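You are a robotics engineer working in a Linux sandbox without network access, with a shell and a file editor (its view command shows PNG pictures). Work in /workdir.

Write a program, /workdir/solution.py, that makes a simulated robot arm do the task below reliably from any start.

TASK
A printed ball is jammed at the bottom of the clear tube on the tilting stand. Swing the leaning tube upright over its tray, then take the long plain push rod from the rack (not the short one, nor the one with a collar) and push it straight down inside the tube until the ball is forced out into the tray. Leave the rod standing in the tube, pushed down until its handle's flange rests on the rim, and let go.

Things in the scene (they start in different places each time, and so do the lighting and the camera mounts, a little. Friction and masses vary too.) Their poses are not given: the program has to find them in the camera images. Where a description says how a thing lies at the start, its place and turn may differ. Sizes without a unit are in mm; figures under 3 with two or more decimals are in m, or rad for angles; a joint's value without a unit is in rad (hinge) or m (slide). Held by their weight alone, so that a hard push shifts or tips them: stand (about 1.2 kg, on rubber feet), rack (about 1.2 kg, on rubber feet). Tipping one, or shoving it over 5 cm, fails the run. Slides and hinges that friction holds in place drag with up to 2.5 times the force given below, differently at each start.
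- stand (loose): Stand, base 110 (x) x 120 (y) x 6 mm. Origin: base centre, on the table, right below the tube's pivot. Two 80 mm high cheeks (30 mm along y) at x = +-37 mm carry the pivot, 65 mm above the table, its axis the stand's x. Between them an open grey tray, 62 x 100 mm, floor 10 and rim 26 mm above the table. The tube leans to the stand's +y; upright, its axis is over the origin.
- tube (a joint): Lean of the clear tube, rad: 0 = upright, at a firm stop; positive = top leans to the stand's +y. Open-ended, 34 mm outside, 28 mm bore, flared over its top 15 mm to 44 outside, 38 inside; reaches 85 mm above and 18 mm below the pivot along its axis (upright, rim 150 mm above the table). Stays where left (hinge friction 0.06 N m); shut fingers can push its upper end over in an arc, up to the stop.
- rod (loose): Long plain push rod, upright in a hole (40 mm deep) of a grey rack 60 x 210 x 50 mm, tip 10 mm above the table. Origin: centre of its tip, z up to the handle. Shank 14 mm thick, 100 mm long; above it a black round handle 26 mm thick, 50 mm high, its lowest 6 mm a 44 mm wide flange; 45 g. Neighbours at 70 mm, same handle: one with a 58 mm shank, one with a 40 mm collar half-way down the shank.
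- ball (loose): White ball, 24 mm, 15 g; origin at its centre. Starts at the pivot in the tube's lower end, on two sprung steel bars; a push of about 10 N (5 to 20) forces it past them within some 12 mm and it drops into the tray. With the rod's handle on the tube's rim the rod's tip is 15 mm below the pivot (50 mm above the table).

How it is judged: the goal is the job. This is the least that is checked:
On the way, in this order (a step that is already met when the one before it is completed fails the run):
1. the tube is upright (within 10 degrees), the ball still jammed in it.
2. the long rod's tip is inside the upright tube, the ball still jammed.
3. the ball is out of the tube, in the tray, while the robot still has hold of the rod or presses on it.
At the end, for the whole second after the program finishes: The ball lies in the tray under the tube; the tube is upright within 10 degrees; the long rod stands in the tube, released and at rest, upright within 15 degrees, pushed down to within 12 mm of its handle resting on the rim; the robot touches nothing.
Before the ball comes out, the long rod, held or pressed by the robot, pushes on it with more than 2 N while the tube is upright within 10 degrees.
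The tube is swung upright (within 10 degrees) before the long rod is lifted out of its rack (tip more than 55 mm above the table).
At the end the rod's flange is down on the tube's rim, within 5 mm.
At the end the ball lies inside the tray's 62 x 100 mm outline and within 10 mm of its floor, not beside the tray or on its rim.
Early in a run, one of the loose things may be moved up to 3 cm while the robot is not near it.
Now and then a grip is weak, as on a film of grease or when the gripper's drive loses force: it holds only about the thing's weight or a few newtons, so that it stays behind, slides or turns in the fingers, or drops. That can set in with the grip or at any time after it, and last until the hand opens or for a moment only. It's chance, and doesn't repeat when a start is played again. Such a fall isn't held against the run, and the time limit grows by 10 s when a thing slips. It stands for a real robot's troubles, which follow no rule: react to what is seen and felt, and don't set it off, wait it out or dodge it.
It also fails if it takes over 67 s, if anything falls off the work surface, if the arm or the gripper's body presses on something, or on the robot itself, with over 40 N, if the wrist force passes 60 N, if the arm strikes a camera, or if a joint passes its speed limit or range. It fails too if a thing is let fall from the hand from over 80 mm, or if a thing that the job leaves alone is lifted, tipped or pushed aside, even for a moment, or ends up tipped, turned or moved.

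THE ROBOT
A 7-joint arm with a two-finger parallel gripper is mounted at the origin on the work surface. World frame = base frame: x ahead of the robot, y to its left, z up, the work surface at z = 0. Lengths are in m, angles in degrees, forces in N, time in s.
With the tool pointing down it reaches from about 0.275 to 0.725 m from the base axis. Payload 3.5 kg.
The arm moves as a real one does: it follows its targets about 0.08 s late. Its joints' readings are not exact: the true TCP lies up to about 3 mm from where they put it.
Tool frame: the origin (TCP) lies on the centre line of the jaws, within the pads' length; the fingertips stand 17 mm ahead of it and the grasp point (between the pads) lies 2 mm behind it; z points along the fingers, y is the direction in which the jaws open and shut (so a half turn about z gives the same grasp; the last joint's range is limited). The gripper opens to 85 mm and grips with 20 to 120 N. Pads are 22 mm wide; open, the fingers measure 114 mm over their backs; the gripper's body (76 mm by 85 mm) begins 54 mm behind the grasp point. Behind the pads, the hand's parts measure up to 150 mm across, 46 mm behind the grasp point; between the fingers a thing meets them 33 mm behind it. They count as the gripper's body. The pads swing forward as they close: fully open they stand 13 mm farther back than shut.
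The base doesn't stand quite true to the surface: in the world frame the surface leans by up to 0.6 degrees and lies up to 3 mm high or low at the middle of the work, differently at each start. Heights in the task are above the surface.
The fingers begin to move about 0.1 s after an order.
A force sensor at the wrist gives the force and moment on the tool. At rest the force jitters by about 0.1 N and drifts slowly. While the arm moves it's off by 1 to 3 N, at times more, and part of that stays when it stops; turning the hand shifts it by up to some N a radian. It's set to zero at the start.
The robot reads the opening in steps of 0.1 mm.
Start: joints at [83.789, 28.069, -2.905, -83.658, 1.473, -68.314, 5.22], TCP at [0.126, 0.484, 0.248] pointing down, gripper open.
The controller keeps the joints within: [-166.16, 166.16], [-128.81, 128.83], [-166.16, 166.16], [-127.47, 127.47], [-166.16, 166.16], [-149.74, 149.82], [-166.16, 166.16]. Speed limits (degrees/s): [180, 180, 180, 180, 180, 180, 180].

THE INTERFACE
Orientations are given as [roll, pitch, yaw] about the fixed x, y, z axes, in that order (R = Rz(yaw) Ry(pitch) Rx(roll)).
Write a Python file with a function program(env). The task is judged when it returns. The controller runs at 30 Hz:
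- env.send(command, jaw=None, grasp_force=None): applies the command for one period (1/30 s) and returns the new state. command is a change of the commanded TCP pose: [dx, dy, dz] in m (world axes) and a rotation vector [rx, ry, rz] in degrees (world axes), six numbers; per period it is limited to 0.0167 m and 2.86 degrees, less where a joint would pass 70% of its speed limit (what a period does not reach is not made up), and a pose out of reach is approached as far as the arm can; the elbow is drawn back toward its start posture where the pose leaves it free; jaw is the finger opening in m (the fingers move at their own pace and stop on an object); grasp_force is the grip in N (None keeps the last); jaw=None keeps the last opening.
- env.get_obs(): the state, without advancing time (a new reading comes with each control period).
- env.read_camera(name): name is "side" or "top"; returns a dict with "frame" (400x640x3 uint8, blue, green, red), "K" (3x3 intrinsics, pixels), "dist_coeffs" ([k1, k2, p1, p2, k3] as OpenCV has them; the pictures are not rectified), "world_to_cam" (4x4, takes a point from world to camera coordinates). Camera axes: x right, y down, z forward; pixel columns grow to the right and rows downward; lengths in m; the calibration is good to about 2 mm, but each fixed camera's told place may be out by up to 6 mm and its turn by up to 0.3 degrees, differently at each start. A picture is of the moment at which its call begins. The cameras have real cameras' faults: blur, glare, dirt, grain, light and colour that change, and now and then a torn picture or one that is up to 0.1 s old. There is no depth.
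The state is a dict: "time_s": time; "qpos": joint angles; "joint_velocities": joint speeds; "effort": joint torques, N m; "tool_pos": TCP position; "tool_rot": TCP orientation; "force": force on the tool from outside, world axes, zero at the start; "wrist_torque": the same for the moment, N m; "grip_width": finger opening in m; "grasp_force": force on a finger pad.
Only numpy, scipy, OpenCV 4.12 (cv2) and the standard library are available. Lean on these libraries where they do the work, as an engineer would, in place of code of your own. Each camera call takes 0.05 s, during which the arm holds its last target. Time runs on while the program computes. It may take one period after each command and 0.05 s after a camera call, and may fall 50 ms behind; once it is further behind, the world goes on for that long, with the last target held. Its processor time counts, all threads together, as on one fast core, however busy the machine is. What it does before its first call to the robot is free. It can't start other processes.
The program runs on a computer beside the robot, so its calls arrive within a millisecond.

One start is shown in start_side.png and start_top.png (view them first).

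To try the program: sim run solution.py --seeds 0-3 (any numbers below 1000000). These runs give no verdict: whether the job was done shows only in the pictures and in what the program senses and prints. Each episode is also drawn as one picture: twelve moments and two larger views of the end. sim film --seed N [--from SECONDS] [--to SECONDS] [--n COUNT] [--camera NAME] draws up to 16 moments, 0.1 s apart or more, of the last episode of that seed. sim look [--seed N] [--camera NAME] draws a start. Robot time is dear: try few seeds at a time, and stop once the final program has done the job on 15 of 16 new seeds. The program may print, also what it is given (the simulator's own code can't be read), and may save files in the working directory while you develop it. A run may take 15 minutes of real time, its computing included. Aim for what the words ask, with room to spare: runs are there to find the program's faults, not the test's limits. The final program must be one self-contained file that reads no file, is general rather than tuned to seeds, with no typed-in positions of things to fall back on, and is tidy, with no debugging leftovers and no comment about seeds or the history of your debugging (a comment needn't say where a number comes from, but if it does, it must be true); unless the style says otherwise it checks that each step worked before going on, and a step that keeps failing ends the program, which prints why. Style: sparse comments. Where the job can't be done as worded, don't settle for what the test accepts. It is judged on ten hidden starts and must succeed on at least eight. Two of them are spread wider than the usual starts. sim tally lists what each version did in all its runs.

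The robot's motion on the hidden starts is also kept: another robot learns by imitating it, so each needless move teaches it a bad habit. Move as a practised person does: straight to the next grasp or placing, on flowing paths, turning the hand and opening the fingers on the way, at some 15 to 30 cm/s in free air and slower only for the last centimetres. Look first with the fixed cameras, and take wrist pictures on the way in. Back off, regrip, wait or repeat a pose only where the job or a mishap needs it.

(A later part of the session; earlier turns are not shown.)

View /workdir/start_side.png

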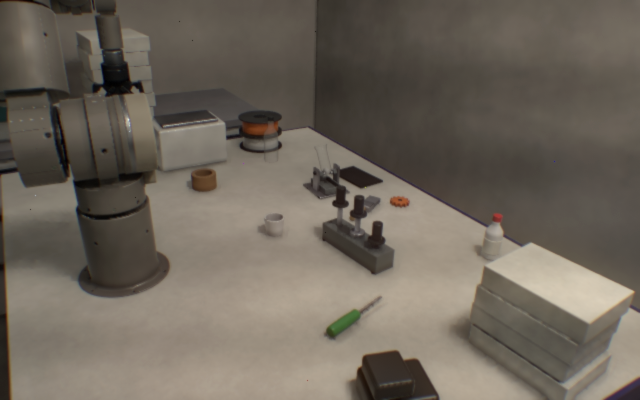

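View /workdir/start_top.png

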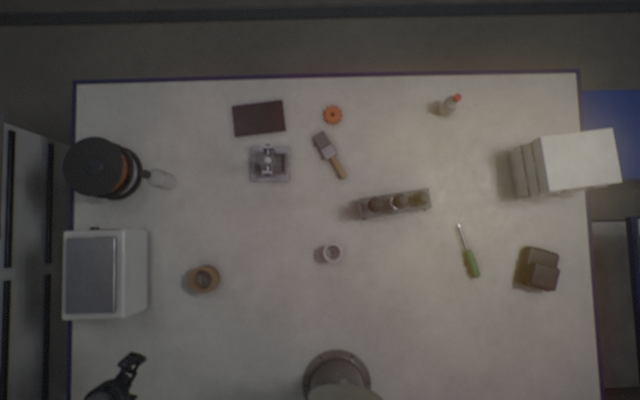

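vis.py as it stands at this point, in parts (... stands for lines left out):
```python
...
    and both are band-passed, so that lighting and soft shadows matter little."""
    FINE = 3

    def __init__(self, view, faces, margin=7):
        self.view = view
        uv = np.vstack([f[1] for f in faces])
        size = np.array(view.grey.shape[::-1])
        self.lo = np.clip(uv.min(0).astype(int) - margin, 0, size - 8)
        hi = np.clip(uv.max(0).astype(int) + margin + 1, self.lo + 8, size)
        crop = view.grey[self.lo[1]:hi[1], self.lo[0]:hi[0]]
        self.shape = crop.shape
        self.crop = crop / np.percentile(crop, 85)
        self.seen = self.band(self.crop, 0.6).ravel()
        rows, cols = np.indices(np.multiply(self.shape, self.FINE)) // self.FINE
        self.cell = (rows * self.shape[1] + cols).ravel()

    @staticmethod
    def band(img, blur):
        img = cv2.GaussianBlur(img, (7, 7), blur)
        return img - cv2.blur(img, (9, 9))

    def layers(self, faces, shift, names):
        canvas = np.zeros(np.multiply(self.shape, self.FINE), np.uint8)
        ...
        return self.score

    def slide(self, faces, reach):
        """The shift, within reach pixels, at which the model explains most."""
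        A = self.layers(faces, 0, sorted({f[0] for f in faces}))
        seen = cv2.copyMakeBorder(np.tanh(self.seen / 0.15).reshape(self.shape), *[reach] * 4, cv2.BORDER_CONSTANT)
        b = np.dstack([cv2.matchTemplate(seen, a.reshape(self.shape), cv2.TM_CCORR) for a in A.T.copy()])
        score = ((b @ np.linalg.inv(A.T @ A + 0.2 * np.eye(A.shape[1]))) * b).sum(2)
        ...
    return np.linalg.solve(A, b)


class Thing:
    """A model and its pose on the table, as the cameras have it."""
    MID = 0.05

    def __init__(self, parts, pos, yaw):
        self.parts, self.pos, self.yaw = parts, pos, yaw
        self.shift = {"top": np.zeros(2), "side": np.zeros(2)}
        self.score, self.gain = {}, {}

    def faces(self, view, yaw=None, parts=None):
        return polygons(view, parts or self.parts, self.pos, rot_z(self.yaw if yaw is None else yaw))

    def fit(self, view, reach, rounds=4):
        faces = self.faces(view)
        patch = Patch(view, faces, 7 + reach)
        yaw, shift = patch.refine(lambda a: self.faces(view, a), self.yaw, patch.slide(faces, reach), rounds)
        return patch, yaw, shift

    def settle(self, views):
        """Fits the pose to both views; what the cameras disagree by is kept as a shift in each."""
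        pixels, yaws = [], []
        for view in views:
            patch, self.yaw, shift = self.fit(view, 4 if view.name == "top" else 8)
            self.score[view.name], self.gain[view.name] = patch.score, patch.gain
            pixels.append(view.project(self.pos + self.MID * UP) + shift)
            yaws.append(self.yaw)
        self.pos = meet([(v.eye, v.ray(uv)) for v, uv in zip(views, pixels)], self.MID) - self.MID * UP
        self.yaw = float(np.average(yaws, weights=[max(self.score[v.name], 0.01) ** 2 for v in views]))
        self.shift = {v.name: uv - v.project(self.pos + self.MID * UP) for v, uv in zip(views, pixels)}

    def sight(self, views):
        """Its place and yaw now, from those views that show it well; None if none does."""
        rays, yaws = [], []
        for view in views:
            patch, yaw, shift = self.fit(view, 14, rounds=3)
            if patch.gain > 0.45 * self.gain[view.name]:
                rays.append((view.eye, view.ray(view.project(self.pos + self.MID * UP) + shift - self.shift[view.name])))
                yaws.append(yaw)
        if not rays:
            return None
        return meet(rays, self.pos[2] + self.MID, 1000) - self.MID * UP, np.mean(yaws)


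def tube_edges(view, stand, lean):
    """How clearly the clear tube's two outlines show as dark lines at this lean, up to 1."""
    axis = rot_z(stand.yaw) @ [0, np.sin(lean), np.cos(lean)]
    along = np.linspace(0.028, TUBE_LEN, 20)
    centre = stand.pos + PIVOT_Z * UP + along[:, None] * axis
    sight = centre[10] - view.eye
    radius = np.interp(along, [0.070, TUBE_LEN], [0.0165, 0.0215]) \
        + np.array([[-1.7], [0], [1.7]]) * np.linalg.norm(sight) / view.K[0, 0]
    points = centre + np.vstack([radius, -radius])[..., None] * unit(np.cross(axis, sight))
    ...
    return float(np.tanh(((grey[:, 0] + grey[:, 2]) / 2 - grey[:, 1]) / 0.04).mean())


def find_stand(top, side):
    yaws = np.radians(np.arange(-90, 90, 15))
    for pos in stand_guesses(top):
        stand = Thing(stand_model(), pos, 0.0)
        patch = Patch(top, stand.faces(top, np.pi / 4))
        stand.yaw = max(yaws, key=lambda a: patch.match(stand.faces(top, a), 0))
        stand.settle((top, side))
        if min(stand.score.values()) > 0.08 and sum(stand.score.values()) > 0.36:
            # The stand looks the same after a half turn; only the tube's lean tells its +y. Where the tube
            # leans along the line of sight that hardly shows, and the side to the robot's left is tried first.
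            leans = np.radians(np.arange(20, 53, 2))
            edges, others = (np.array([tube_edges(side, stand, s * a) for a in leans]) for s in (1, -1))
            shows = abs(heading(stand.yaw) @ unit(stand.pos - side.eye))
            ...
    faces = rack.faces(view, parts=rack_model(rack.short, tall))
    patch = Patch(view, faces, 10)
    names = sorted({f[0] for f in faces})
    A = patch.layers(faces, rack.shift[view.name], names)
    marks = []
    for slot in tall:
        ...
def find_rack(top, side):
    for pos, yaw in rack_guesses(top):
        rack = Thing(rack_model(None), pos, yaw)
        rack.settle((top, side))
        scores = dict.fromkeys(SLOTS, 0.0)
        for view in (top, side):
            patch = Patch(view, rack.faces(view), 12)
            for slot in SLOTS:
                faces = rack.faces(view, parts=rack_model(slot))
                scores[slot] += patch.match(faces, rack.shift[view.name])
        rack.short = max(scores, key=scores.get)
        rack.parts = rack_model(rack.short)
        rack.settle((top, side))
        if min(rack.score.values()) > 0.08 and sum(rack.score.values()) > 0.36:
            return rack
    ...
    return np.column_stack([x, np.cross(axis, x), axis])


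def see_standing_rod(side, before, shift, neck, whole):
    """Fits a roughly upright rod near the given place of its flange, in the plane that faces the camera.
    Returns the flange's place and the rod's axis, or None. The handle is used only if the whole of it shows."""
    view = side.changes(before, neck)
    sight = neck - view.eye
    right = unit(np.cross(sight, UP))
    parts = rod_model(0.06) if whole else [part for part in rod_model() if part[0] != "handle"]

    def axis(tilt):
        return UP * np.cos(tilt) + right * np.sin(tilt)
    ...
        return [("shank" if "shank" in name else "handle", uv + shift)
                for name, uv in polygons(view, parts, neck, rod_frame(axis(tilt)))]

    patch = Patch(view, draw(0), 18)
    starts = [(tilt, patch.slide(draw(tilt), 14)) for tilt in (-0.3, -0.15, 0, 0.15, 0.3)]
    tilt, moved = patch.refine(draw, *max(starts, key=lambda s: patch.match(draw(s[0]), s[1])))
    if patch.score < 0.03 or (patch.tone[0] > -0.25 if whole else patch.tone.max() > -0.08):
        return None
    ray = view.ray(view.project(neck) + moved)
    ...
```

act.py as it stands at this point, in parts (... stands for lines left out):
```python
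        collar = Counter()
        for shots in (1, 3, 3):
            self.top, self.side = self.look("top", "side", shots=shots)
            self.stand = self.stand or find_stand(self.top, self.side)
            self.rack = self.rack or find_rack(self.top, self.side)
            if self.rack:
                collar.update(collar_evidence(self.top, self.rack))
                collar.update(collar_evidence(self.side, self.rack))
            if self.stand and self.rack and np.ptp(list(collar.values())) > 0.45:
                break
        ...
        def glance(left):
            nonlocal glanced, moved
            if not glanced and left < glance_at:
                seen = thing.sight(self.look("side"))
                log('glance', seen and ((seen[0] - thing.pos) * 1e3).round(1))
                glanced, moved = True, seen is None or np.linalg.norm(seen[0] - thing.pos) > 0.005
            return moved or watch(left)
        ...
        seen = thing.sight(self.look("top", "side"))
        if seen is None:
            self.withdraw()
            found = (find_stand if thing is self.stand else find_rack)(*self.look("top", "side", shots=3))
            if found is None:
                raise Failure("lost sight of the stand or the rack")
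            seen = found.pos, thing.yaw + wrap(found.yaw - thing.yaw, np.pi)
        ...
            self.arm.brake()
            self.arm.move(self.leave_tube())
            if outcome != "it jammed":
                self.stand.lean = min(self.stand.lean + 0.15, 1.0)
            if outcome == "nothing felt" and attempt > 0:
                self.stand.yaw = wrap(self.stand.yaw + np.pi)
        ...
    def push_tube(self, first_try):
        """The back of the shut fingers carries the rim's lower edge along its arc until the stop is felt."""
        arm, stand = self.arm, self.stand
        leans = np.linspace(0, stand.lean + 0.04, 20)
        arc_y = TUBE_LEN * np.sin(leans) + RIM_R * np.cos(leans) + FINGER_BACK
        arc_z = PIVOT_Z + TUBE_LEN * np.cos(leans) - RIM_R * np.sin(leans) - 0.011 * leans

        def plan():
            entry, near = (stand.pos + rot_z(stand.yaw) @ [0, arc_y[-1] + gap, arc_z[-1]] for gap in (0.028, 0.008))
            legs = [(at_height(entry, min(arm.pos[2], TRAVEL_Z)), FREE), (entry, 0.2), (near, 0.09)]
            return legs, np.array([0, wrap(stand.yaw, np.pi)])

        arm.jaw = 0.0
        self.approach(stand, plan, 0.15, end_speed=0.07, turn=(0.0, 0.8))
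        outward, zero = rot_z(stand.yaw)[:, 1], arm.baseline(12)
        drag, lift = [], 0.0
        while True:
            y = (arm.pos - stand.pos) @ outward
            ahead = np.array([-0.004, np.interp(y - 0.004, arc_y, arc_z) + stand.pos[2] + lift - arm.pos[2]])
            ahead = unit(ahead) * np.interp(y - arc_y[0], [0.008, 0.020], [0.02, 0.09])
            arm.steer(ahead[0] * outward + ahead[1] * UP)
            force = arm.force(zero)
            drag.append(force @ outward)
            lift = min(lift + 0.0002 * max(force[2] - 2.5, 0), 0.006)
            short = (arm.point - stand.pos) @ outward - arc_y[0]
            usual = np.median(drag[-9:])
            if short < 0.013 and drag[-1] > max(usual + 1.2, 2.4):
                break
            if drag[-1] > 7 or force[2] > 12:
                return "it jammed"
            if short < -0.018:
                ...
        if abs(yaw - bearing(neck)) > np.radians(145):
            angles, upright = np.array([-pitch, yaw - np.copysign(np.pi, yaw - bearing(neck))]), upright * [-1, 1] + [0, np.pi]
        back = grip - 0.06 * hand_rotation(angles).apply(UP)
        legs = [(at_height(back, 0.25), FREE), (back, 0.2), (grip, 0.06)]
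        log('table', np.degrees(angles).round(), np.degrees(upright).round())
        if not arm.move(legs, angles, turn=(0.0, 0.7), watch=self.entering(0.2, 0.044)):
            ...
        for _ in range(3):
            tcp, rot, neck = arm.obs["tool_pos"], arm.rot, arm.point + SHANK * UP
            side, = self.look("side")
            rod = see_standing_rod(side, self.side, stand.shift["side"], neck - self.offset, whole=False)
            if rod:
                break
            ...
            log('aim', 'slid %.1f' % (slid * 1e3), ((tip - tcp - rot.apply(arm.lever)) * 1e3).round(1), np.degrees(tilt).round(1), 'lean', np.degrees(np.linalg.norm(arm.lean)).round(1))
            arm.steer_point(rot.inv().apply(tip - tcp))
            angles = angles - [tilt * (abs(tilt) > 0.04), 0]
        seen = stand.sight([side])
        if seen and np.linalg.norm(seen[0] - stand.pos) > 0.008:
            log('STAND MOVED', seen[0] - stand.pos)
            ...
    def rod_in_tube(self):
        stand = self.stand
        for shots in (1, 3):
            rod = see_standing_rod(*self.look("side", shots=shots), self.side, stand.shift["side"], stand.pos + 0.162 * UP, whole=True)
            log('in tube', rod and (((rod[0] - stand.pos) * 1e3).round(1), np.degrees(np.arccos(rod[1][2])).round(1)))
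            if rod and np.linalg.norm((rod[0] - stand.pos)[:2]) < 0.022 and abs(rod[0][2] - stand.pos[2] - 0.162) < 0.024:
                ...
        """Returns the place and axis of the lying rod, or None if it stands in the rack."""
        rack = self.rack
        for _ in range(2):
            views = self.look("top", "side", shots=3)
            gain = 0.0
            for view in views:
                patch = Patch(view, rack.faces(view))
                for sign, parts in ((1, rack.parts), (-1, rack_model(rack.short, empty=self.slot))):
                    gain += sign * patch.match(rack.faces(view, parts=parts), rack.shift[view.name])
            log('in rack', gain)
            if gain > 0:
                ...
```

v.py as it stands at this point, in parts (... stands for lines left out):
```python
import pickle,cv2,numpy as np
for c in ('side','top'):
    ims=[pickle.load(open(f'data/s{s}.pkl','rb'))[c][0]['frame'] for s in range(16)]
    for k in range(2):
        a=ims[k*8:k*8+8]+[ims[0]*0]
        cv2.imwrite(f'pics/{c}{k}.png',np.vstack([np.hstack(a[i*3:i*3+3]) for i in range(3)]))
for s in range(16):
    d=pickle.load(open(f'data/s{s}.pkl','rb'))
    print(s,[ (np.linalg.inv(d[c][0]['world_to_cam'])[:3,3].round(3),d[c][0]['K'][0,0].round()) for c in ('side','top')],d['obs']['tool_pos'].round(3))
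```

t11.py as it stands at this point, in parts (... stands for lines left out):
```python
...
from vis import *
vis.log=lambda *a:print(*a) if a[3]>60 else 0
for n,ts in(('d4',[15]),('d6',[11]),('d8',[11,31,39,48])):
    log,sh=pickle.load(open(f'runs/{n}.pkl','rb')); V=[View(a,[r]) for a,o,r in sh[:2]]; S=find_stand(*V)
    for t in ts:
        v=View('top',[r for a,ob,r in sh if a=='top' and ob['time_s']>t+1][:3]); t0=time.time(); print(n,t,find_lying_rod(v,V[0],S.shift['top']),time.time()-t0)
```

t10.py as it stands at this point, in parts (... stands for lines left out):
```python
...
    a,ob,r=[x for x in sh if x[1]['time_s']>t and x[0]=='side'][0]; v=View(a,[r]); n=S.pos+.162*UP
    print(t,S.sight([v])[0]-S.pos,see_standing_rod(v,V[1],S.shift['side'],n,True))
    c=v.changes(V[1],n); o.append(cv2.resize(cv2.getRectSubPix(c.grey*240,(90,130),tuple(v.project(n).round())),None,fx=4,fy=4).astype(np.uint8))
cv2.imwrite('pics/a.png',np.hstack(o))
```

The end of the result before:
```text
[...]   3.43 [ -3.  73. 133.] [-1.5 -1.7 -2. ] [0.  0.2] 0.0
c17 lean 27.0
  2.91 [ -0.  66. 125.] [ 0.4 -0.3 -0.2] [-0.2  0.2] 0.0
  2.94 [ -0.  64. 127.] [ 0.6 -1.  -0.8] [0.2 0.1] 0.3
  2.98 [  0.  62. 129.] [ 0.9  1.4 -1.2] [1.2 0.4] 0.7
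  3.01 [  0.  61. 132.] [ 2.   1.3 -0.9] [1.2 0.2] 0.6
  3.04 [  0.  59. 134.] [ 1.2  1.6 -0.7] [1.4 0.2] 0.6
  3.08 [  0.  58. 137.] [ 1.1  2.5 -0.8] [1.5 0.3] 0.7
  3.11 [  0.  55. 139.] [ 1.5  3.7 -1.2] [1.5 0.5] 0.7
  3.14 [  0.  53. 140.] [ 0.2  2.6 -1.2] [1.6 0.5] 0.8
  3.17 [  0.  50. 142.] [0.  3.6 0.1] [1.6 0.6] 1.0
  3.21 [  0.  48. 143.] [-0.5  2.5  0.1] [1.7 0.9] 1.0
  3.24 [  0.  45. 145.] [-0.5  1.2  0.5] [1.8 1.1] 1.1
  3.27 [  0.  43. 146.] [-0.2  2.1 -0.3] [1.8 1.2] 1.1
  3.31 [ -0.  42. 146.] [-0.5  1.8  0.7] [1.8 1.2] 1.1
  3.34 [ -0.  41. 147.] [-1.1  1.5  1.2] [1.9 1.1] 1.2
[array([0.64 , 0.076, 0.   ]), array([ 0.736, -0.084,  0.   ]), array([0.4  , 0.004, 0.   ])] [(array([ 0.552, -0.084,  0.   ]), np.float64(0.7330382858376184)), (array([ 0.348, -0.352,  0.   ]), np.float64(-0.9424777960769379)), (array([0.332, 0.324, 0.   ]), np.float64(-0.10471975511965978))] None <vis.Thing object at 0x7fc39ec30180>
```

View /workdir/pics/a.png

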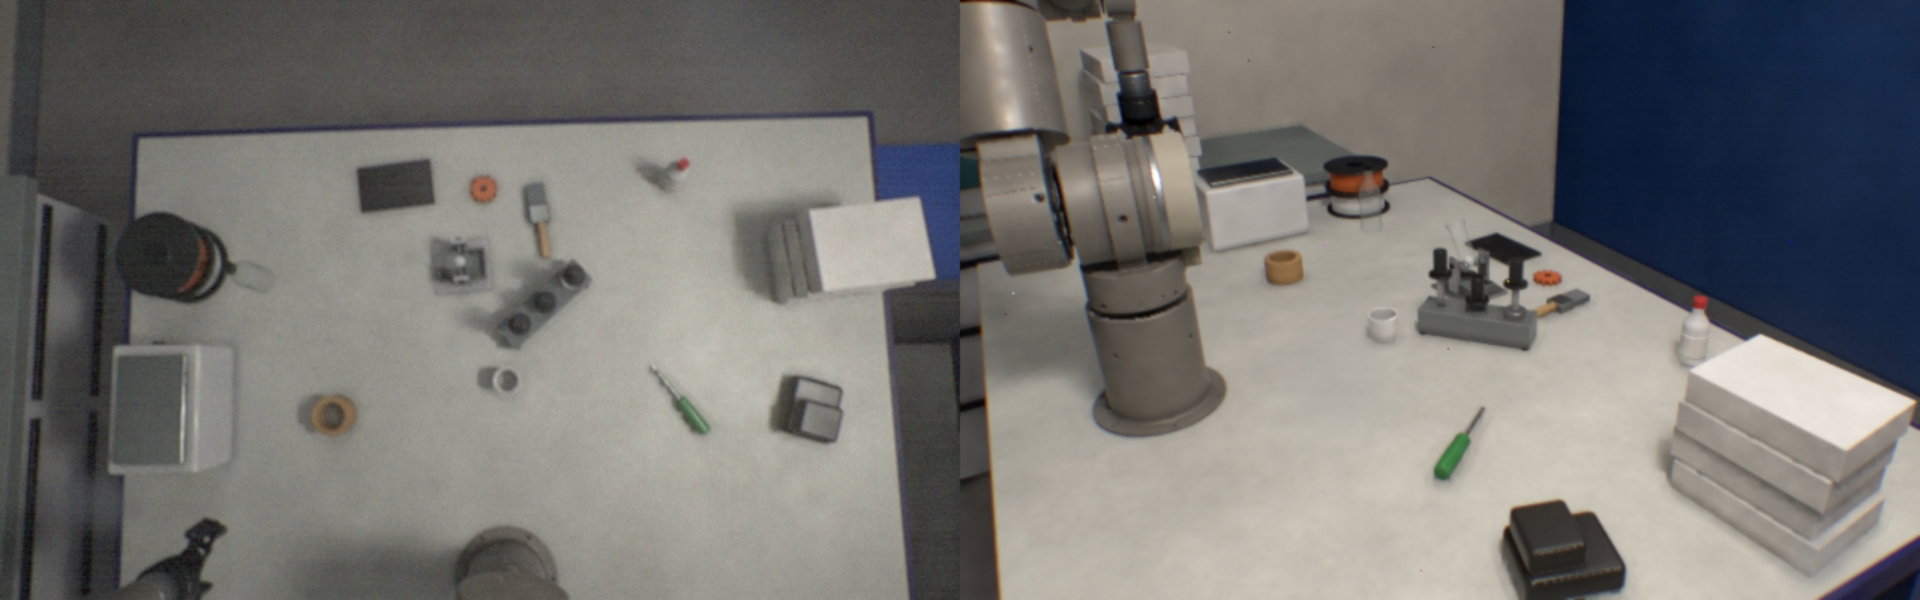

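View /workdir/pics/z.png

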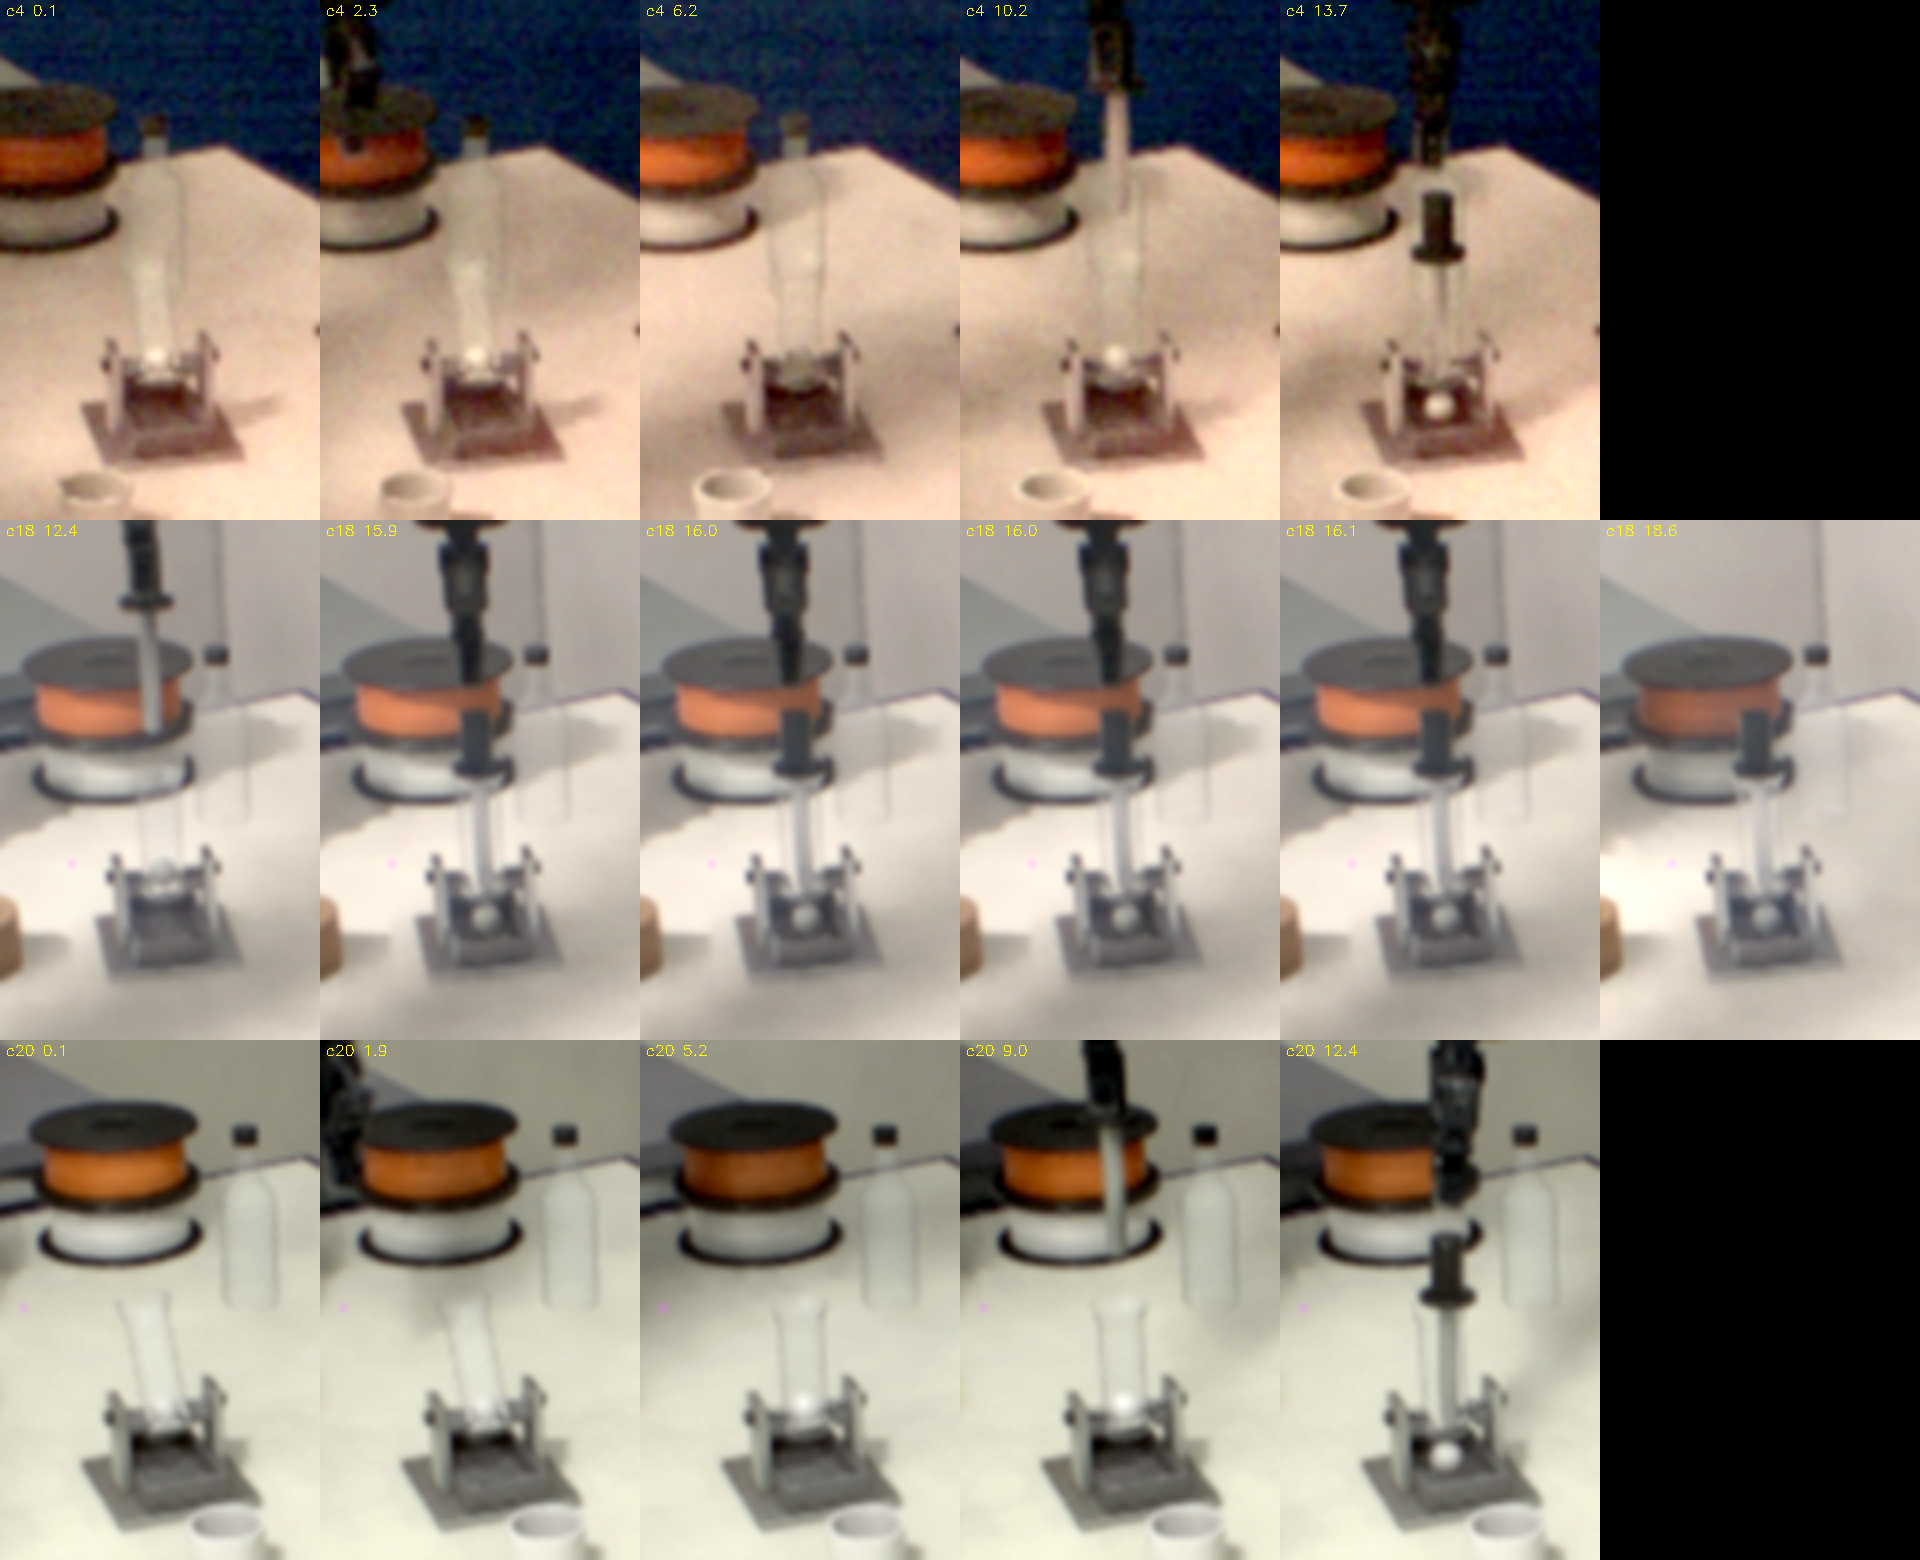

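```bash
cd /workdir; python3 - <<'E'
s=open('vis.py').read()
def rep(a,b):
    global s
    assert a in s,a
    s=s.replace(a,b)
rep('''def __init__(self, view, faces, margin=7):
        self.view = view
''','''def __init__(self, view, faces, margin=7, hidden=()):
        self.view = view
''')
rep('''        self.crop = crop / np.percentile(crop, 85)
        self.seen = self.band(self.crop, 0.6).ravel()
''','''        shown = np.ones(self.shape, np.float32)
        for _, outline in hidden:
            cv2.fillConvexPoly(shown, (outline - self.lo).round().astype(np.int32), 0)
        self.shown = cv2.erode(shown, np.ones((3, 3)))[..., None]
        self.seen = self.band(crop[..., None] / np.float32(np.percentile(crop, 85)), 0.6).ravel()
''')
rep('''    @staticmethod
    def band(img, blur):
        img = cv2.GaussianBlur(img, (7, 7), blur)
        return img - cv2.blur(img, (9, 9))
''','''    def band(self, img, blur):
        img = cv2.GaussianBlur(img, (7, 7), blur).reshape(img.shape) * self.shown
        mean = cv2.blur(img, (9, 9)).reshape(img.shape) / (cv2.blur(self.shown, (9, 9))[..., None] + 1e-4)
        return img - mean * self.shown
''')
rep('''        """The shift, within reach pixels, at which the model explains most."""''','''        """The shift, within reach (pixels across, pixels down), at which the model explains most."""
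        across, down = np.broadcast_to(reach, 2)''')
rep("*[reach] * 4, cv2.BORDER_CONSTANT","down, down, across, across, cv2.BORDER_CONSTANT")
a=s.index("class Thing");b=s.index("def tube_edges")
s=s[:a]+'''class Thing:
    """A model and its pose on the table, as the cameras have it. shift holds, for each camera, how far off
    that pose it sees the thing, which comes of the errors in their calibration."""
    MID = 0.05

    def __init__(self, parts, pos, yaw, screen=None):
        self.parts, self.pos, self.yaw, self.screen = parts, pos, yaw, screen
        self.shift = dict(screen.shift) if screen else {"top": np.zeros(2), "side": np.zeros(2)}
        self.score, self.gain = {}, {}

    def faces(self, view, yaw=None, parts=None):
        faces = polygons(view, parts or self.parts, self.pos, rot_z(self.yaw if yaw is None else yaw))
        return [(name, uv + self.shift[view.name]) for name, uv in faces]

    def fit(self, view, reach, rounds=4):
        """Returns the fitted patch, the yaw and the pixel of the thing's middle, less the known shift."""
        faces = self.faces(view)
        patch = Patch(view, faces, 7 + reach, self.screen.faces(view) if self.screen else ())
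        yaw, moved = patch.refine(lambda a: self.faces(view, a), self.yaw, patch.slide(faces, reach), rounds)
        return patch, yaw, view.project(self.pos + self.MID * UP) + moved

    def settle(self, top, side, reach):
        """Fits the pose to both views, or to the top view alone if the other shows too little."""
        patch, self.yaw, uv_top = self.fit(top, 4)
        self.score["top"], self.gain["top"] = patch.score, patch.gain
        self.pos = meet([(top.eye, top.ray(uv_top))], self.pos[2] + self.MID, 1000) - self.MID * UP
        patch, yaw, uv_side = self.fit(side, reach)
        self.score["side"], self.gain["side"] = patch.score, patch.gain
        if patch.score > 0.1 and patch.gain > 250:
            self.yaw = np.average([self.yaw, yaw], weights=list(self.gain.values()))
            pixels = [(top, uv_top + self.shift["top"]), (side, uv_side + self.shift["side"])]
            self.pos = meet([(view.eye, view.ray(uv)) for view, uv in pixels], self.MID) - self.MID * UP
            self.shift = {view.name: uv - view.project(self.pos + self.MID * UP) for view, uv in pixels}
        else:
            del self.gain["side"]

    def sight(self, views):
        """Its place and yaw now, from those views that show it well; None if none does."""
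        rays, yaws = [], []
        for view in (view for view in views if view.name in self.gain):
            patch, yaw, uv = self.fit(view, 14, rounds=3)
            if patch.gain > 0.45 * self.gain[view.name]:
                rays.append((view.eye, view.ray(uv)))
                yaws.append(yaw)
        if not rays:
            return None
        return meet(rays, self.pos[2] + self.MID, 1000) - self.MID * UP, np.mean(yaws)


'''+s[b:]
rep('''def find_stand(top, side):
    yaws''','''def find_stand(top, side, rack):
    """The rack may hide part of the stand from the side camera."""
    yaws''')
rep('''        stand = Thing(stand_model(), pos, 0.0)
''','''        pos = meet([(top.eye, top.ray(top.project(pos + PIVOT_Z * UP) - rack.shift["top"]))], PIVOT_Z, 1000) - PIVOT_Z * UP
        stand = Thing(stand_model(), pos, 0.0, rack)
''')
rep('''        stand.settle((top, side))
        if min(stand.score.values()) > 0.08 and sum(stand.score.values()) > 0.36:
''','''        stand.settle(top, side, 3)
        if stand.score["top"] > 0.12 and sum(stand.score.values()) > 0.3:
''')
rep("np.arange(20, 53, 2)","np.arange(22, 49, 2)")
rep("A = patch.layers(faces, rack.shift[view.name], names)","A = patch.layers(faces, 0, names)")
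rep('''        rack.settle((top, side))
        scores''','''        rack.settle(top, side, 8)
        scores''')
rep('''                faces = rack.faces(view, parts=rack_model(slot))
                scores[slot] += patch.match(faces, rack.shift[view.name])''','''                scores[slot] += patch.match(rack.faces(view, parts=rack_model(slot)), 0)''')
rep('''        rack.settle((top, side))
        if min(rack.score.values()) > 0.08 and sum(rack.score.values()) > 0.36:''','''        rack.settle(top, side, 8)
        if min(rack.score.values()) > 0.1 and sum(rack.score.values()) > 0.36:''')
rep('''def see_standing_rod(side, before, shift, neck, whole):
    """Fits a roughly upright rod near the given place of its flange, in the plane that faces the camera.
    Returns the flange's place and the rod's axis, or None. The handle is used only if the whole of it shows."""''','''def see_standing_rod(side, before, shift, neck, in_hand):
    """Fits a roughly upright rod near the given place of its flange, in the plane that faces the camera.
    Returns the flange's place and the rod's axis, or None."""''')
rep('''    parts = rod_model(0.06) if whole else [part for part in rod_model() if part[0] != "handle"]
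''','''    parts = [part for part in rod_model() if part[0] != "handle"] if in_hand else rod_model(0.06)
    tilts, reach = ((-0.3, -0.15, 0, 0.15, 0.3), (7, 7)) if in_hand else ((-0.12, 0, 0.12), (4, 5))
''')
rep('''    patch = Patch(view, draw(0), 18)
    starts = [(tilt, patch.slide(draw(tilt), 14)) for tilt in (-0.3, -0.15, 0, 0.15, 0.3)]
    tilt, moved = patch.refine(draw, *max(starts, key=lambda s: patch.match(draw(s[0]), s[1])))
    if patch.score < 0.03 or (patch.tone[0] > -0.25 if whole else patch.tone.max() > -0.08):''','''    patch = Patch(view, draw(0), 14)
    starts = [(tilt, patch.slide(draw(tilt), reach)) for tilt in tilts]
    tilt, moved = patch.refine(draw, *max(starts, key=lambda s: patch.match(draw(s[0]), s[1]) * (1 - abs(s[0]))))
    DBG[:] = patch, draw(tilt), moved, view
    if patch.score < 0.03 or patch.tone[patch.names.index("shank" if in_hand else "handle")] > -0.18:''')
s+="DBG=[]\n"
open('vis.py','w').write(s)

s=open('act.py').read()
rep('''            self.stand = self.stand or find_stand(self.top, self.side)
            self.rack = self.rack or find_rack(self.top, self.side)
            if self.rack:
''','''            self.rack = self.rack or find_rack(self.top, self.side)
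            if self.rack:
                self.stand = self.stand or find_stand(self.top, self.side, self.rack)
''')
rep('''seen = thing.sight(self.look("side"))
                log('glance\'''','''seen = thing.sight(self.look("side" if thing.gain.get("side", 0) > 450 else "top"))
                log('glance\'''')
rep('''            found = (find_stand if thing is self.stand else find_rack)(*self.look("top", "side", shots=3))
''','''            views = self.look("top", "side", shots=3)
            found = find_rack(*views)
            if found and thing is self.stand:
                found = find_stand(*views, found)
''')
rep('''        leans = np.linspace(0, stand.lean + 0.04, 20)
''','''        leans = np.linspace(0, stand.lean, 20)
''')
rep(''' - 0.011 * leans
''',''' - 0.008 * leans
        # The rim locks by friction unless the finger rises with it, so the way in rises too, just less
        # steeply than the finger's linkage flares.
        arc_y, arc_z = np.append(arc_y, arc_y[-1] + 0.03), np.append(arc_z, arc_z[-1] - 0.026)
''')
rep('''[0, arc_y[-1] + gap, arc_z[-1]] for gap in (0.028, 0.008))
            legs = [(at_height(entry, min(arm.pos[2], TRAVEL_Z)), FREE), (entry, 0.2), (near, 0.09)]''','''[0, y, np.interp(y, arc_y, arc_z)] for y in arc_y[-1] - [0, 0.018])
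            legs = [(at_height(entry, min(arm.pos[2], TRAVEL_Z)), FREE), (entry, 0.2), (near, 0.08)]''')
rep("end_speed=0.07, turn=(0.0, 0.8)","end_speed=0.06, turn=(0.0, 0.8)")
rep('''            ahead = np.array([-0.004, np.interp(y - 0.004, arc_y, arc_z) + stand.pos[2] + lift - arm.pos[2]])
            ahead = unit(ahead) * np.interp(y - arc_y[0], [0.008, 0.020], [0.02, 0.09])
''','''            z = stand.pos[2] + np.interp(y - 0.003, arc_y, arc_z) + lift * np.clip((y - arc_y[0]) / 0.025, 0, 1)
            ahead = unit(np.array([-0.003, z - arm.pos[2]])) * np.interp(y - arc_y[0], [0.008, 0.020], [0.02, 0.08])
''')
rep("lift = min(lift + 0.0002 * max(force[2] - 2.5, 0), 0.006)","lift = min(lift + 0.0005 * max(drag[-1] - 2.8, 0), 0.006)")
rep("if drag[-1] > 7 or force[2] > 12:","if min(drag[-5:]) > 6 or drag[-1] > 11 or force[2] > 14:")
rep("min(self.stand.lean + 0.15, 1.0)","min(self.stand.lean + 0.12, 0.95)")
i=s.index("            rod = see_standing_rod(side, self.side");j=s.index("        seen = stand.sight([side])")
s=s[:i]+'''            rod = see_standing_rod(side, self.side, stand.shift["side"], neck - self.offset - 0.012 * UP, in_hand=True)
            if rod:
                break
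            arm.brake()
        angles = arm.angles
        if rod:
            # A small slide or tilt is within the picture's error, and the arm's own reading is kept.
            axis, slid = Rotation.from_rotvec(arm.lean).apply(UP), (neck - self.offset - rod[0]) @ rod[1]
            middle = rod[0] + self.offset - (SHANK / 2 - slid * (slid < 0.008)) * rod[1]
            tilt = np.arcsin((rod[1] - axis) @ heading(angles[1]))
            if abs(tilt) > 0.06:
                axis, angles = rod[1], angles - [tilt, 0]
            log('aim', 'slid %.1f' % (slid * 1e3), ((middle - SHANK / 2 * axis - tcp - rot.apply(arm.lever)) * 1e3).round(1), np.degrees(tilt).round(1), 'lean', np.degrees(np.linalg.norm(arm.lean)).round(1))
            arm.steer_point(rot.inv().apply(middle - SHANK / 2 * axis - tcp))
'''+s[j:]
rep("0.162 * UP, whole=True","0.163 * UP, in_hand=False")
rep("gain += sign * patch.match(rack.faces(view, parts=parts), rack.shift[view.name])","gain += sign * patch.match(rack.faces(view, parts=parts), 0)")
rep('''        legs = [(at_height(back, 0.25), FREE), (back, 0.2), (grip, 0.06)]''','''        legs = [(at_height(back, 0.25), FREE), (back + 0.03 * UP, 0.2), (back, 0.07), (grip, 0.04)]''')
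open('act.py','w').write(s)
E
cat > t12.py <<'E'
import pickle,time,glob,vis
from vis import *
def show(P,faces,shift,view):
    im=view.grey[P.lo[1]:P.lo[1]+P.shape[0],P.lo[0]:P.lo[0]+P.shape[1]]
    im=cv2.resize(np.clip(im*220,0,255).astype(np.uint8),None,fx=3,fy=3,interpolation=cv2.INTER_CUBIC); im=cv2.cvtColor(im,cv2.COLOR_GRAY2BGR)
    for n,uv in faces: cv2.polylines(im,[(((uv+shift-P.lo+.5)*3-.5)*16).astype(np.int32)],True,(0,0,255),1,cv2.LINE_AA,4)
    o=np.zeros((220,135,3),np.uint8); im=im[:220,:135]; o[:im.shape[0],:im.shape[1]]=im; return o
f=lambda T:'%s %5.1f %s %s %s'%((T.pos*1e3).round(),np.degrees(T.yaw),np.round(list(T.score.values()),2),np.round(list(T.gain.values())),np.round(list(T.shift.values()),1).ravel())
np.set_printoptions(suppress=True)
for s in range(23):
    if s<16: d=pickle.load(open(f'data/s{s}.pkl','rb')); top,side=View('top',d['top'][:1]),View('side',d['side'][:1])
    else: log,sh=pickle.load(open(f'runs/c{s}.pkl','rb')); top,side=[View(a,[r]) for a,o,r in sh[:2]]
    t=time.time();R=find_rack(top,side); S=find_stand(top,side,R); a,b=collar_evidence(top,R),collar_evidence(side,R)
    print(s,'%.2f'%(time.time()-t),f(S),round(np.degrees(S.lean)),'|',f(R),R.short,[round(float(a[k]+b[k]),2) for k in a])
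A=[];B=[]
for n in 'b0 b2 b9 b14 c4 c5 c12 c17 c18 c19 c20 c21 c22 a3'.split():
    log,sh=pickle.load(open(f'runs/{n}.pkl','rb')); V=[View(a,[r]) for a,o,r in sh[:2]]; S=find_stand(*V,find_rack(*V))
    sd=[x for x in sh if x[0]=='side']; k=[i for i,x in enumerate(sd) if .02<x[1]['grip_width']<.03][0]; kk=[i for i,x in enumerate(sd) if i>k and x[1]['grip_width']>.04][0]
    txt=n
    for (a,o,r),out in((sd[k],A),(sd[kk],B)):
        z=Rotation.from_euler('xyz',o['tool_rot'],degrees=True).apply(UP)
        neck=o['tool_pos']+.029*z-.012*UP if out is A else S.pos+.163*UP
        t=time.time(); res=see_standing_rod(View(a,[r]),V[1],S.shift['side'],neck,out is A); P=vis.DBG[0]
        txt+=' | %.3f %.2f %s %s'%(time.time()-t,P.score,P.tone.round(2),res and (((res[0]-neck)*1e3).round(1),float(np.degrees(np.arccos(res[1][2])).round(1)*np.sign(res[1][0])))); out.append(show(*vis.DBG))
    print(txt,'| empty',see_standing_rod(View('side',[sd[k-1][2]]),V[1],S.shift['side'],S.pos+.163*UP,False))
cv2.imwrite('pics/a.png',np.vstack([np.hstack(A),np.hstack(B)]))
E
export OMP_NUM_THREADS=1 OPENBLAS_NUM_THREADS=1; python3 t12.py
```

View /workdir/pics/a.png

```text
0 0.48 [553.  62.  -1.] -25.0 [0.39 0.48] [278. 896.] [-0.1 -0.8 -0.7  1.2] 29 | [ 522. -220.   -1.] -22.4 [0.4  0.32] [ 566. 1639.] [-0.2 -0.8 -0.7  1.3] 1 [-0.01, 1.62]
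1 0.45 [565. 128.  -2.]  23.2 [0.34 0.37] [363. 957.] [-1.9  1.4  2.2  2.2] 30 | [ 581. -217.   -2.]  25.3 [0.57 0.42] [ 661. 3086.] [-2.2  1.1  2.4  2.5] 1 [1.12, -0.25]
2 0.45 [466. 250.  -0.]  -1.8 [0.28 0.48] [ 482. 1205.] [ 0.2 -0.5 -0.5  0. ] 32 | [ 576. -160.    0.] -10.5 [0.6  0.28] [1054. 1885.] [ 0.6 -0.5 -0.8 -0.5] 0 [-0.4, 1.35]
3 0.46 [412. 178.  -1.]  36.0 [0.22 0.32] [ 342. 1188.] [-0.9 -0.3  0.2  2.2] 26 | [ 462. -214.   -1.]  -9.0 [0.46 0.31] [ 743. 2550.] [-0.5 -0.5 -0.3  1.6] 0 [3.35, -0.65]
4 0.41 [544. 178.  -0.] -15.4 [0.44 0.46] [550. 997.] [ 0.2 -0.5 -0.5  0. ] 34 | [ 648. -186.   -0.]  -6.8 [0.4  0.36] [ 603. 2380.] [-0.2  0.4  0.5 -0.1] 1 [-0.23, 1.67]
5 0.46 [646.  84.   0.] -23.2 [0.39 0.33] [480. 808.] [ 0.2 -0.  -0.1 -0.3] 35 | [ 448. -240.   -0.] -25.3 [0.48 0.22] [ 650. 1285.] [-0.3  0.1  0.3  0.6] -1 [0.75, -0.02]
6 0.46 [523. 135.   1.]   8.7 [0.36 0.46] [ 413. 1033.] [ 0.3  0.7  0.5 -1.4] 43 | [ 518. -232.    1.]  33.8 [0.35 0.43] [ 630. 3390.] [ 0.7  0.4  0.1 -1.8] -1 [-0.07, 1.31]
7 0.42 [571. 150.   0.] -44.0 [0.37 0.54] [508. 991.] [ 0.8 -0.8 -1.  -0.6] 28 | [ 462. -166.    0.] -19.6 [0.47 0.28] [ 859. 1235.] [ 0.5 -0.8 -1.1  0.1] 1 [1.13, -0.16]
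8 0.43 [452. 174.  -1.]  -3.3 [0.36 0.5 ] [387. 960.] [-0.6 -0.4 -0.   1.6] 39 | [ 439. -226.   -1.]  -0.9 [0.34 0.48] [ 535. 2730.] [-0.7 -0.1  0.3  1.4] 0 [-0.21, 0.82]
9 0.43 [574. 180.  -1.]  18.0 [0.34 0.42] [389. 947.] [ 0.4 -2.  -1.9  1.3] 37 | [ 534. -283.   -1.] -38.5 [0.36 0.34] [ 575. 1535.] [ 0.4 -1.7 -2.1  1.5] -1 [0.13, 0.81]
10 0.43 [558.  60.   1.] -44.4 [0.3  0.49] [402. 949.] [ 0.9 -0.4 -0.8 -1.2] 35 | [ 442. -198.    1.]  -4.6 [0.44 0.2 ] [ 564. 1250.] [ 0.8 -0.3 -0.8 -1.3] -1 [1.63, 0.09]
11 0.46 [504. 116.   0.] -50.7 [0.43 0.54] [ 412. 1063.] [-0.2  0.9  0.9 -0.5] 26 | [ 646. -216.    1.] -14.3 [0.39 0.36] [ 488. 1842.] [-0.2  1.1  1.2 -1.2] 1 [-0.23, 1.42]
12 0.42 [565. 287.  -0.] -28.4 [0.53 0.47] [1177.  893.] [ 0.7 -1.9 -1.8  0.7] 35 | [ 458. -111.    0.] -16.5 [0.25 0.39] [ 530. 2176.] [ 0.8 -1.3 -1.7  0.1] 0 [-0.29, 0.71]
13 0.48 [617. 264.  -1.]  -6.2 [0.33 0.59] [ 675. 1191.] [-0.1 -1.  -0.7  1.3] 23 | [ 564. -277.   -1.]  12.1 [0.46 0.42] [ 640. 3302.] [-0.1 -0.9 -0.9  1.5] -1 [-0.0, 1.51]
14 0.46 [658. 262.  -1.]  20.9 [0.33 0.58] [ 509. 1506.] [-0.7 -0.1  0.3  1.4] 36 | [ 566. -281.   -1.]  -4.6 [0.42 0.39] [ 675. 2994.] [-0.5 -0.1  0.1  1. ] -1 [0.95, -0.27]
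15 0.44 [524. 244.  -1.] -40.1 [0.46 0.6 ] [ 685. 1074.] [-0.6 -0.1  0.2  1.4] 32 | [ 443. -205.   -1.]  -9.7 [0.31 0.34] [ 488. 1883.] [-0.8 -0.7 -0.3  2.4] -1 [-0.25, 0.46]
16 0.47 [639.  76.   0.]   4.4 [0.37 0.24] [501. 530.] [ 0.2  0.3  0.2 -0.7] 35 | [550. -92.   1.]  41.2 [0.28 0.23] [ 548. 1759.] [ 0.4  0.5  0.3 -1.4] 0 [0.83, 0.12]
17 0.41 [561. 261.  -0.]   8.5 [0.35 0.51] [ 503. 1151.] [-0.7  0.9  1.   0.3] 27 | [ 467. -207.   -0.]  11.6 [0.62 0.42] [ 875. 3636.] [-0.8  0.6  1.1  0.7] -1 [-0.17, 1.2]
18 0.35 [522. 290.   1.] -19.6 [0.38 0.53] [436. 850.] [ 0.8 -0.3 -0.7 -1.2] 35 | [ 598. -275.    1.]  13.8 [0.43 0.4 ] [ 696. 2972.] [ 0.6  0.1 -0.3 -1.2] 0 [-0.14, 1.62]
19 0.29 [459. 138.  -0.] -16.1 [0.4  0.47] [579. 915.] [ 0.  -0.5 -0.4  0.4] 32 | [ 500. -127.   -0.]   0.6 [0.66 0.47] [ 896. 3448.] [-0.2 -0.1 -0.   0.5] 0 [-0.09, 0.72]
20 0.34 [446. 133.  -1.]  -9.5 [0.38 0.47] [ 426. 1056.] [-0.4 -0.3 -0.   1.2] 34 | [ 556. -171.    0.]   6.8 [0.36 0.37] [ 629. 3002.] [ 0.3 -0.2 -0.4 -0.3] -1 [0.1, 0.91]
21 0.32 [651. 185.  -2.] -22.6 [0.42 0.48] [ 875. 1188.] [-0.7 -1.2 -0.6  2.6] 28 | [ 531. -264.   -1.] -16.5 [0.48 0.22] [ 882. 1226.] [-0.5 -1.  -0.7  2.2] -1 [1.07, -0.12]
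22 0.30 [520.  44.   0.]   8.6 [0.36 0.42] [ 359. 1152.] [ 0.3 -0.5 -0.6 -0.1] 30 | [ 549. -152.    0.] -11.1 [0.46 0.26] [ 852. 1698.] [ 0.2 -0.  -0.1 -0.3] 1 [2.54, -0.19]
b0 | 0.019 0.46 [-0.32 -0.58] (array([ 3.7, -2.1, 14.1]), 0.3) | 0.017 0.43 [-0.62 -0.46] (array([ 1.1, -0.6, -9.2]), -0.1) | empty None
b2 | 0.017 0.29 [-0.35 -0.47] (array([-0.7,  0.3, 15.2]), -0.5) | 0.011 0.21 [-0.52 -0.4 ] (array([-0.2,  0.1, -6.3]), 0.1) | empty None
b9 | 0.016 0.25 [-0.39 -0.38] (array([-7.1,  3.8, 15.2]), 0.8) | 0.014 0.37 [-0.59 -0.41] (array([  1.6,  -0.9, -10.5]), 0.1) | empty None
b14 | 0.018 0.42 [-0.34 -0.5 ] (array([-3.7,  2.2, 15.7]), -5.5) | 0.015 0.32 [-0.49 -0.41] (array([ -2.5,   1.5, -14.7]), -0.7) | empty None
c4 | 0.018 0.05 [-0.2  -0.23] (array([ 3.5, -1.7, 13.2]), -2.6) | 0.015 0.23 [-0.6  -0.36] (array([ 1.8, -0.9, -9.8]), -0.7) | empty None
c5 | 0.022 0.26 [-0.4 -0.3] (array([ 3.3, -2.2, 13.8]), 0.7) | 0.017 0.40 [-0.59 -0.42] (array([ -0.3,   0.2, -10.3]), 0.6) | empty None
c12 | 0.019 0.21 [-0.36 -0.29] (array([ 1.8, -0.9, 17. ]), -0.7) | 0.015 0.40 [-0.6  -0.38] (array([-0.7,  0.4, -8.8]), -0.4) | empty None
c17 | 0.024 0.21 [-0.2  -0.45] (array([-6.1,  3.1, 13.5]), -0.7) | 0.016 0.27 [-0.59 -0.23] (array([  0.8,  -0.4, -11.8]), -0.3) | empty None
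c18 | 0.015 0.22 [-0.46 -0.42] (array([-0.5,  0.2, 16.5]), 1.2) | 0.018 0.10 [-0.39 -0.28] (array([ 1.6, -0.8, -8.3]), 1.4) | empty None
c19 | 0.022 0.21 [-0.07 -0.4 ] (array([ 3.3, -1.6, 16.6]), 1.2) | 0.022 0.41 [-0.59 -0.45] (array([ 1.2, -0.6, -9.2]), -0.5) | empty None
c20 | 0.027 0.13 [ 0.06 -0.33] (array([ 0.6, -0.3, 16.6]), -2.8) | 0.021 0.30 [-0.55 -0.43] (array([  4.7,  -2.2, -10.6]), 1.8) | empty None
c21 | 0.025 0.19 [-0.3  -0.36] (array([ 1.8, -1.1, 17.8]), -0.3) | 0.021 0.35 [-0.55 -0.5 ] (array([  1.5,  -0.9, -10.8]), 0.3) | empty None
c22 | 0.024 0.50 [-0.32 -0.6 ] (array([ 5.1, -2.9, 14. ]), -0.4) | 0.018 0.32 [-0.59 -0.43] (array([  2.2,  -1.2, -11.9]), 0.7) | empty None
a3 | 0.026 0.17 [-0.38 -0.34] (array([ 3.9, -1.7,  3.9]), -1.0) | 0.021 0.30 [-0.44 -0.43] (array([  0.5,  -0.2, -14.7]), -0.2) | empty None
```

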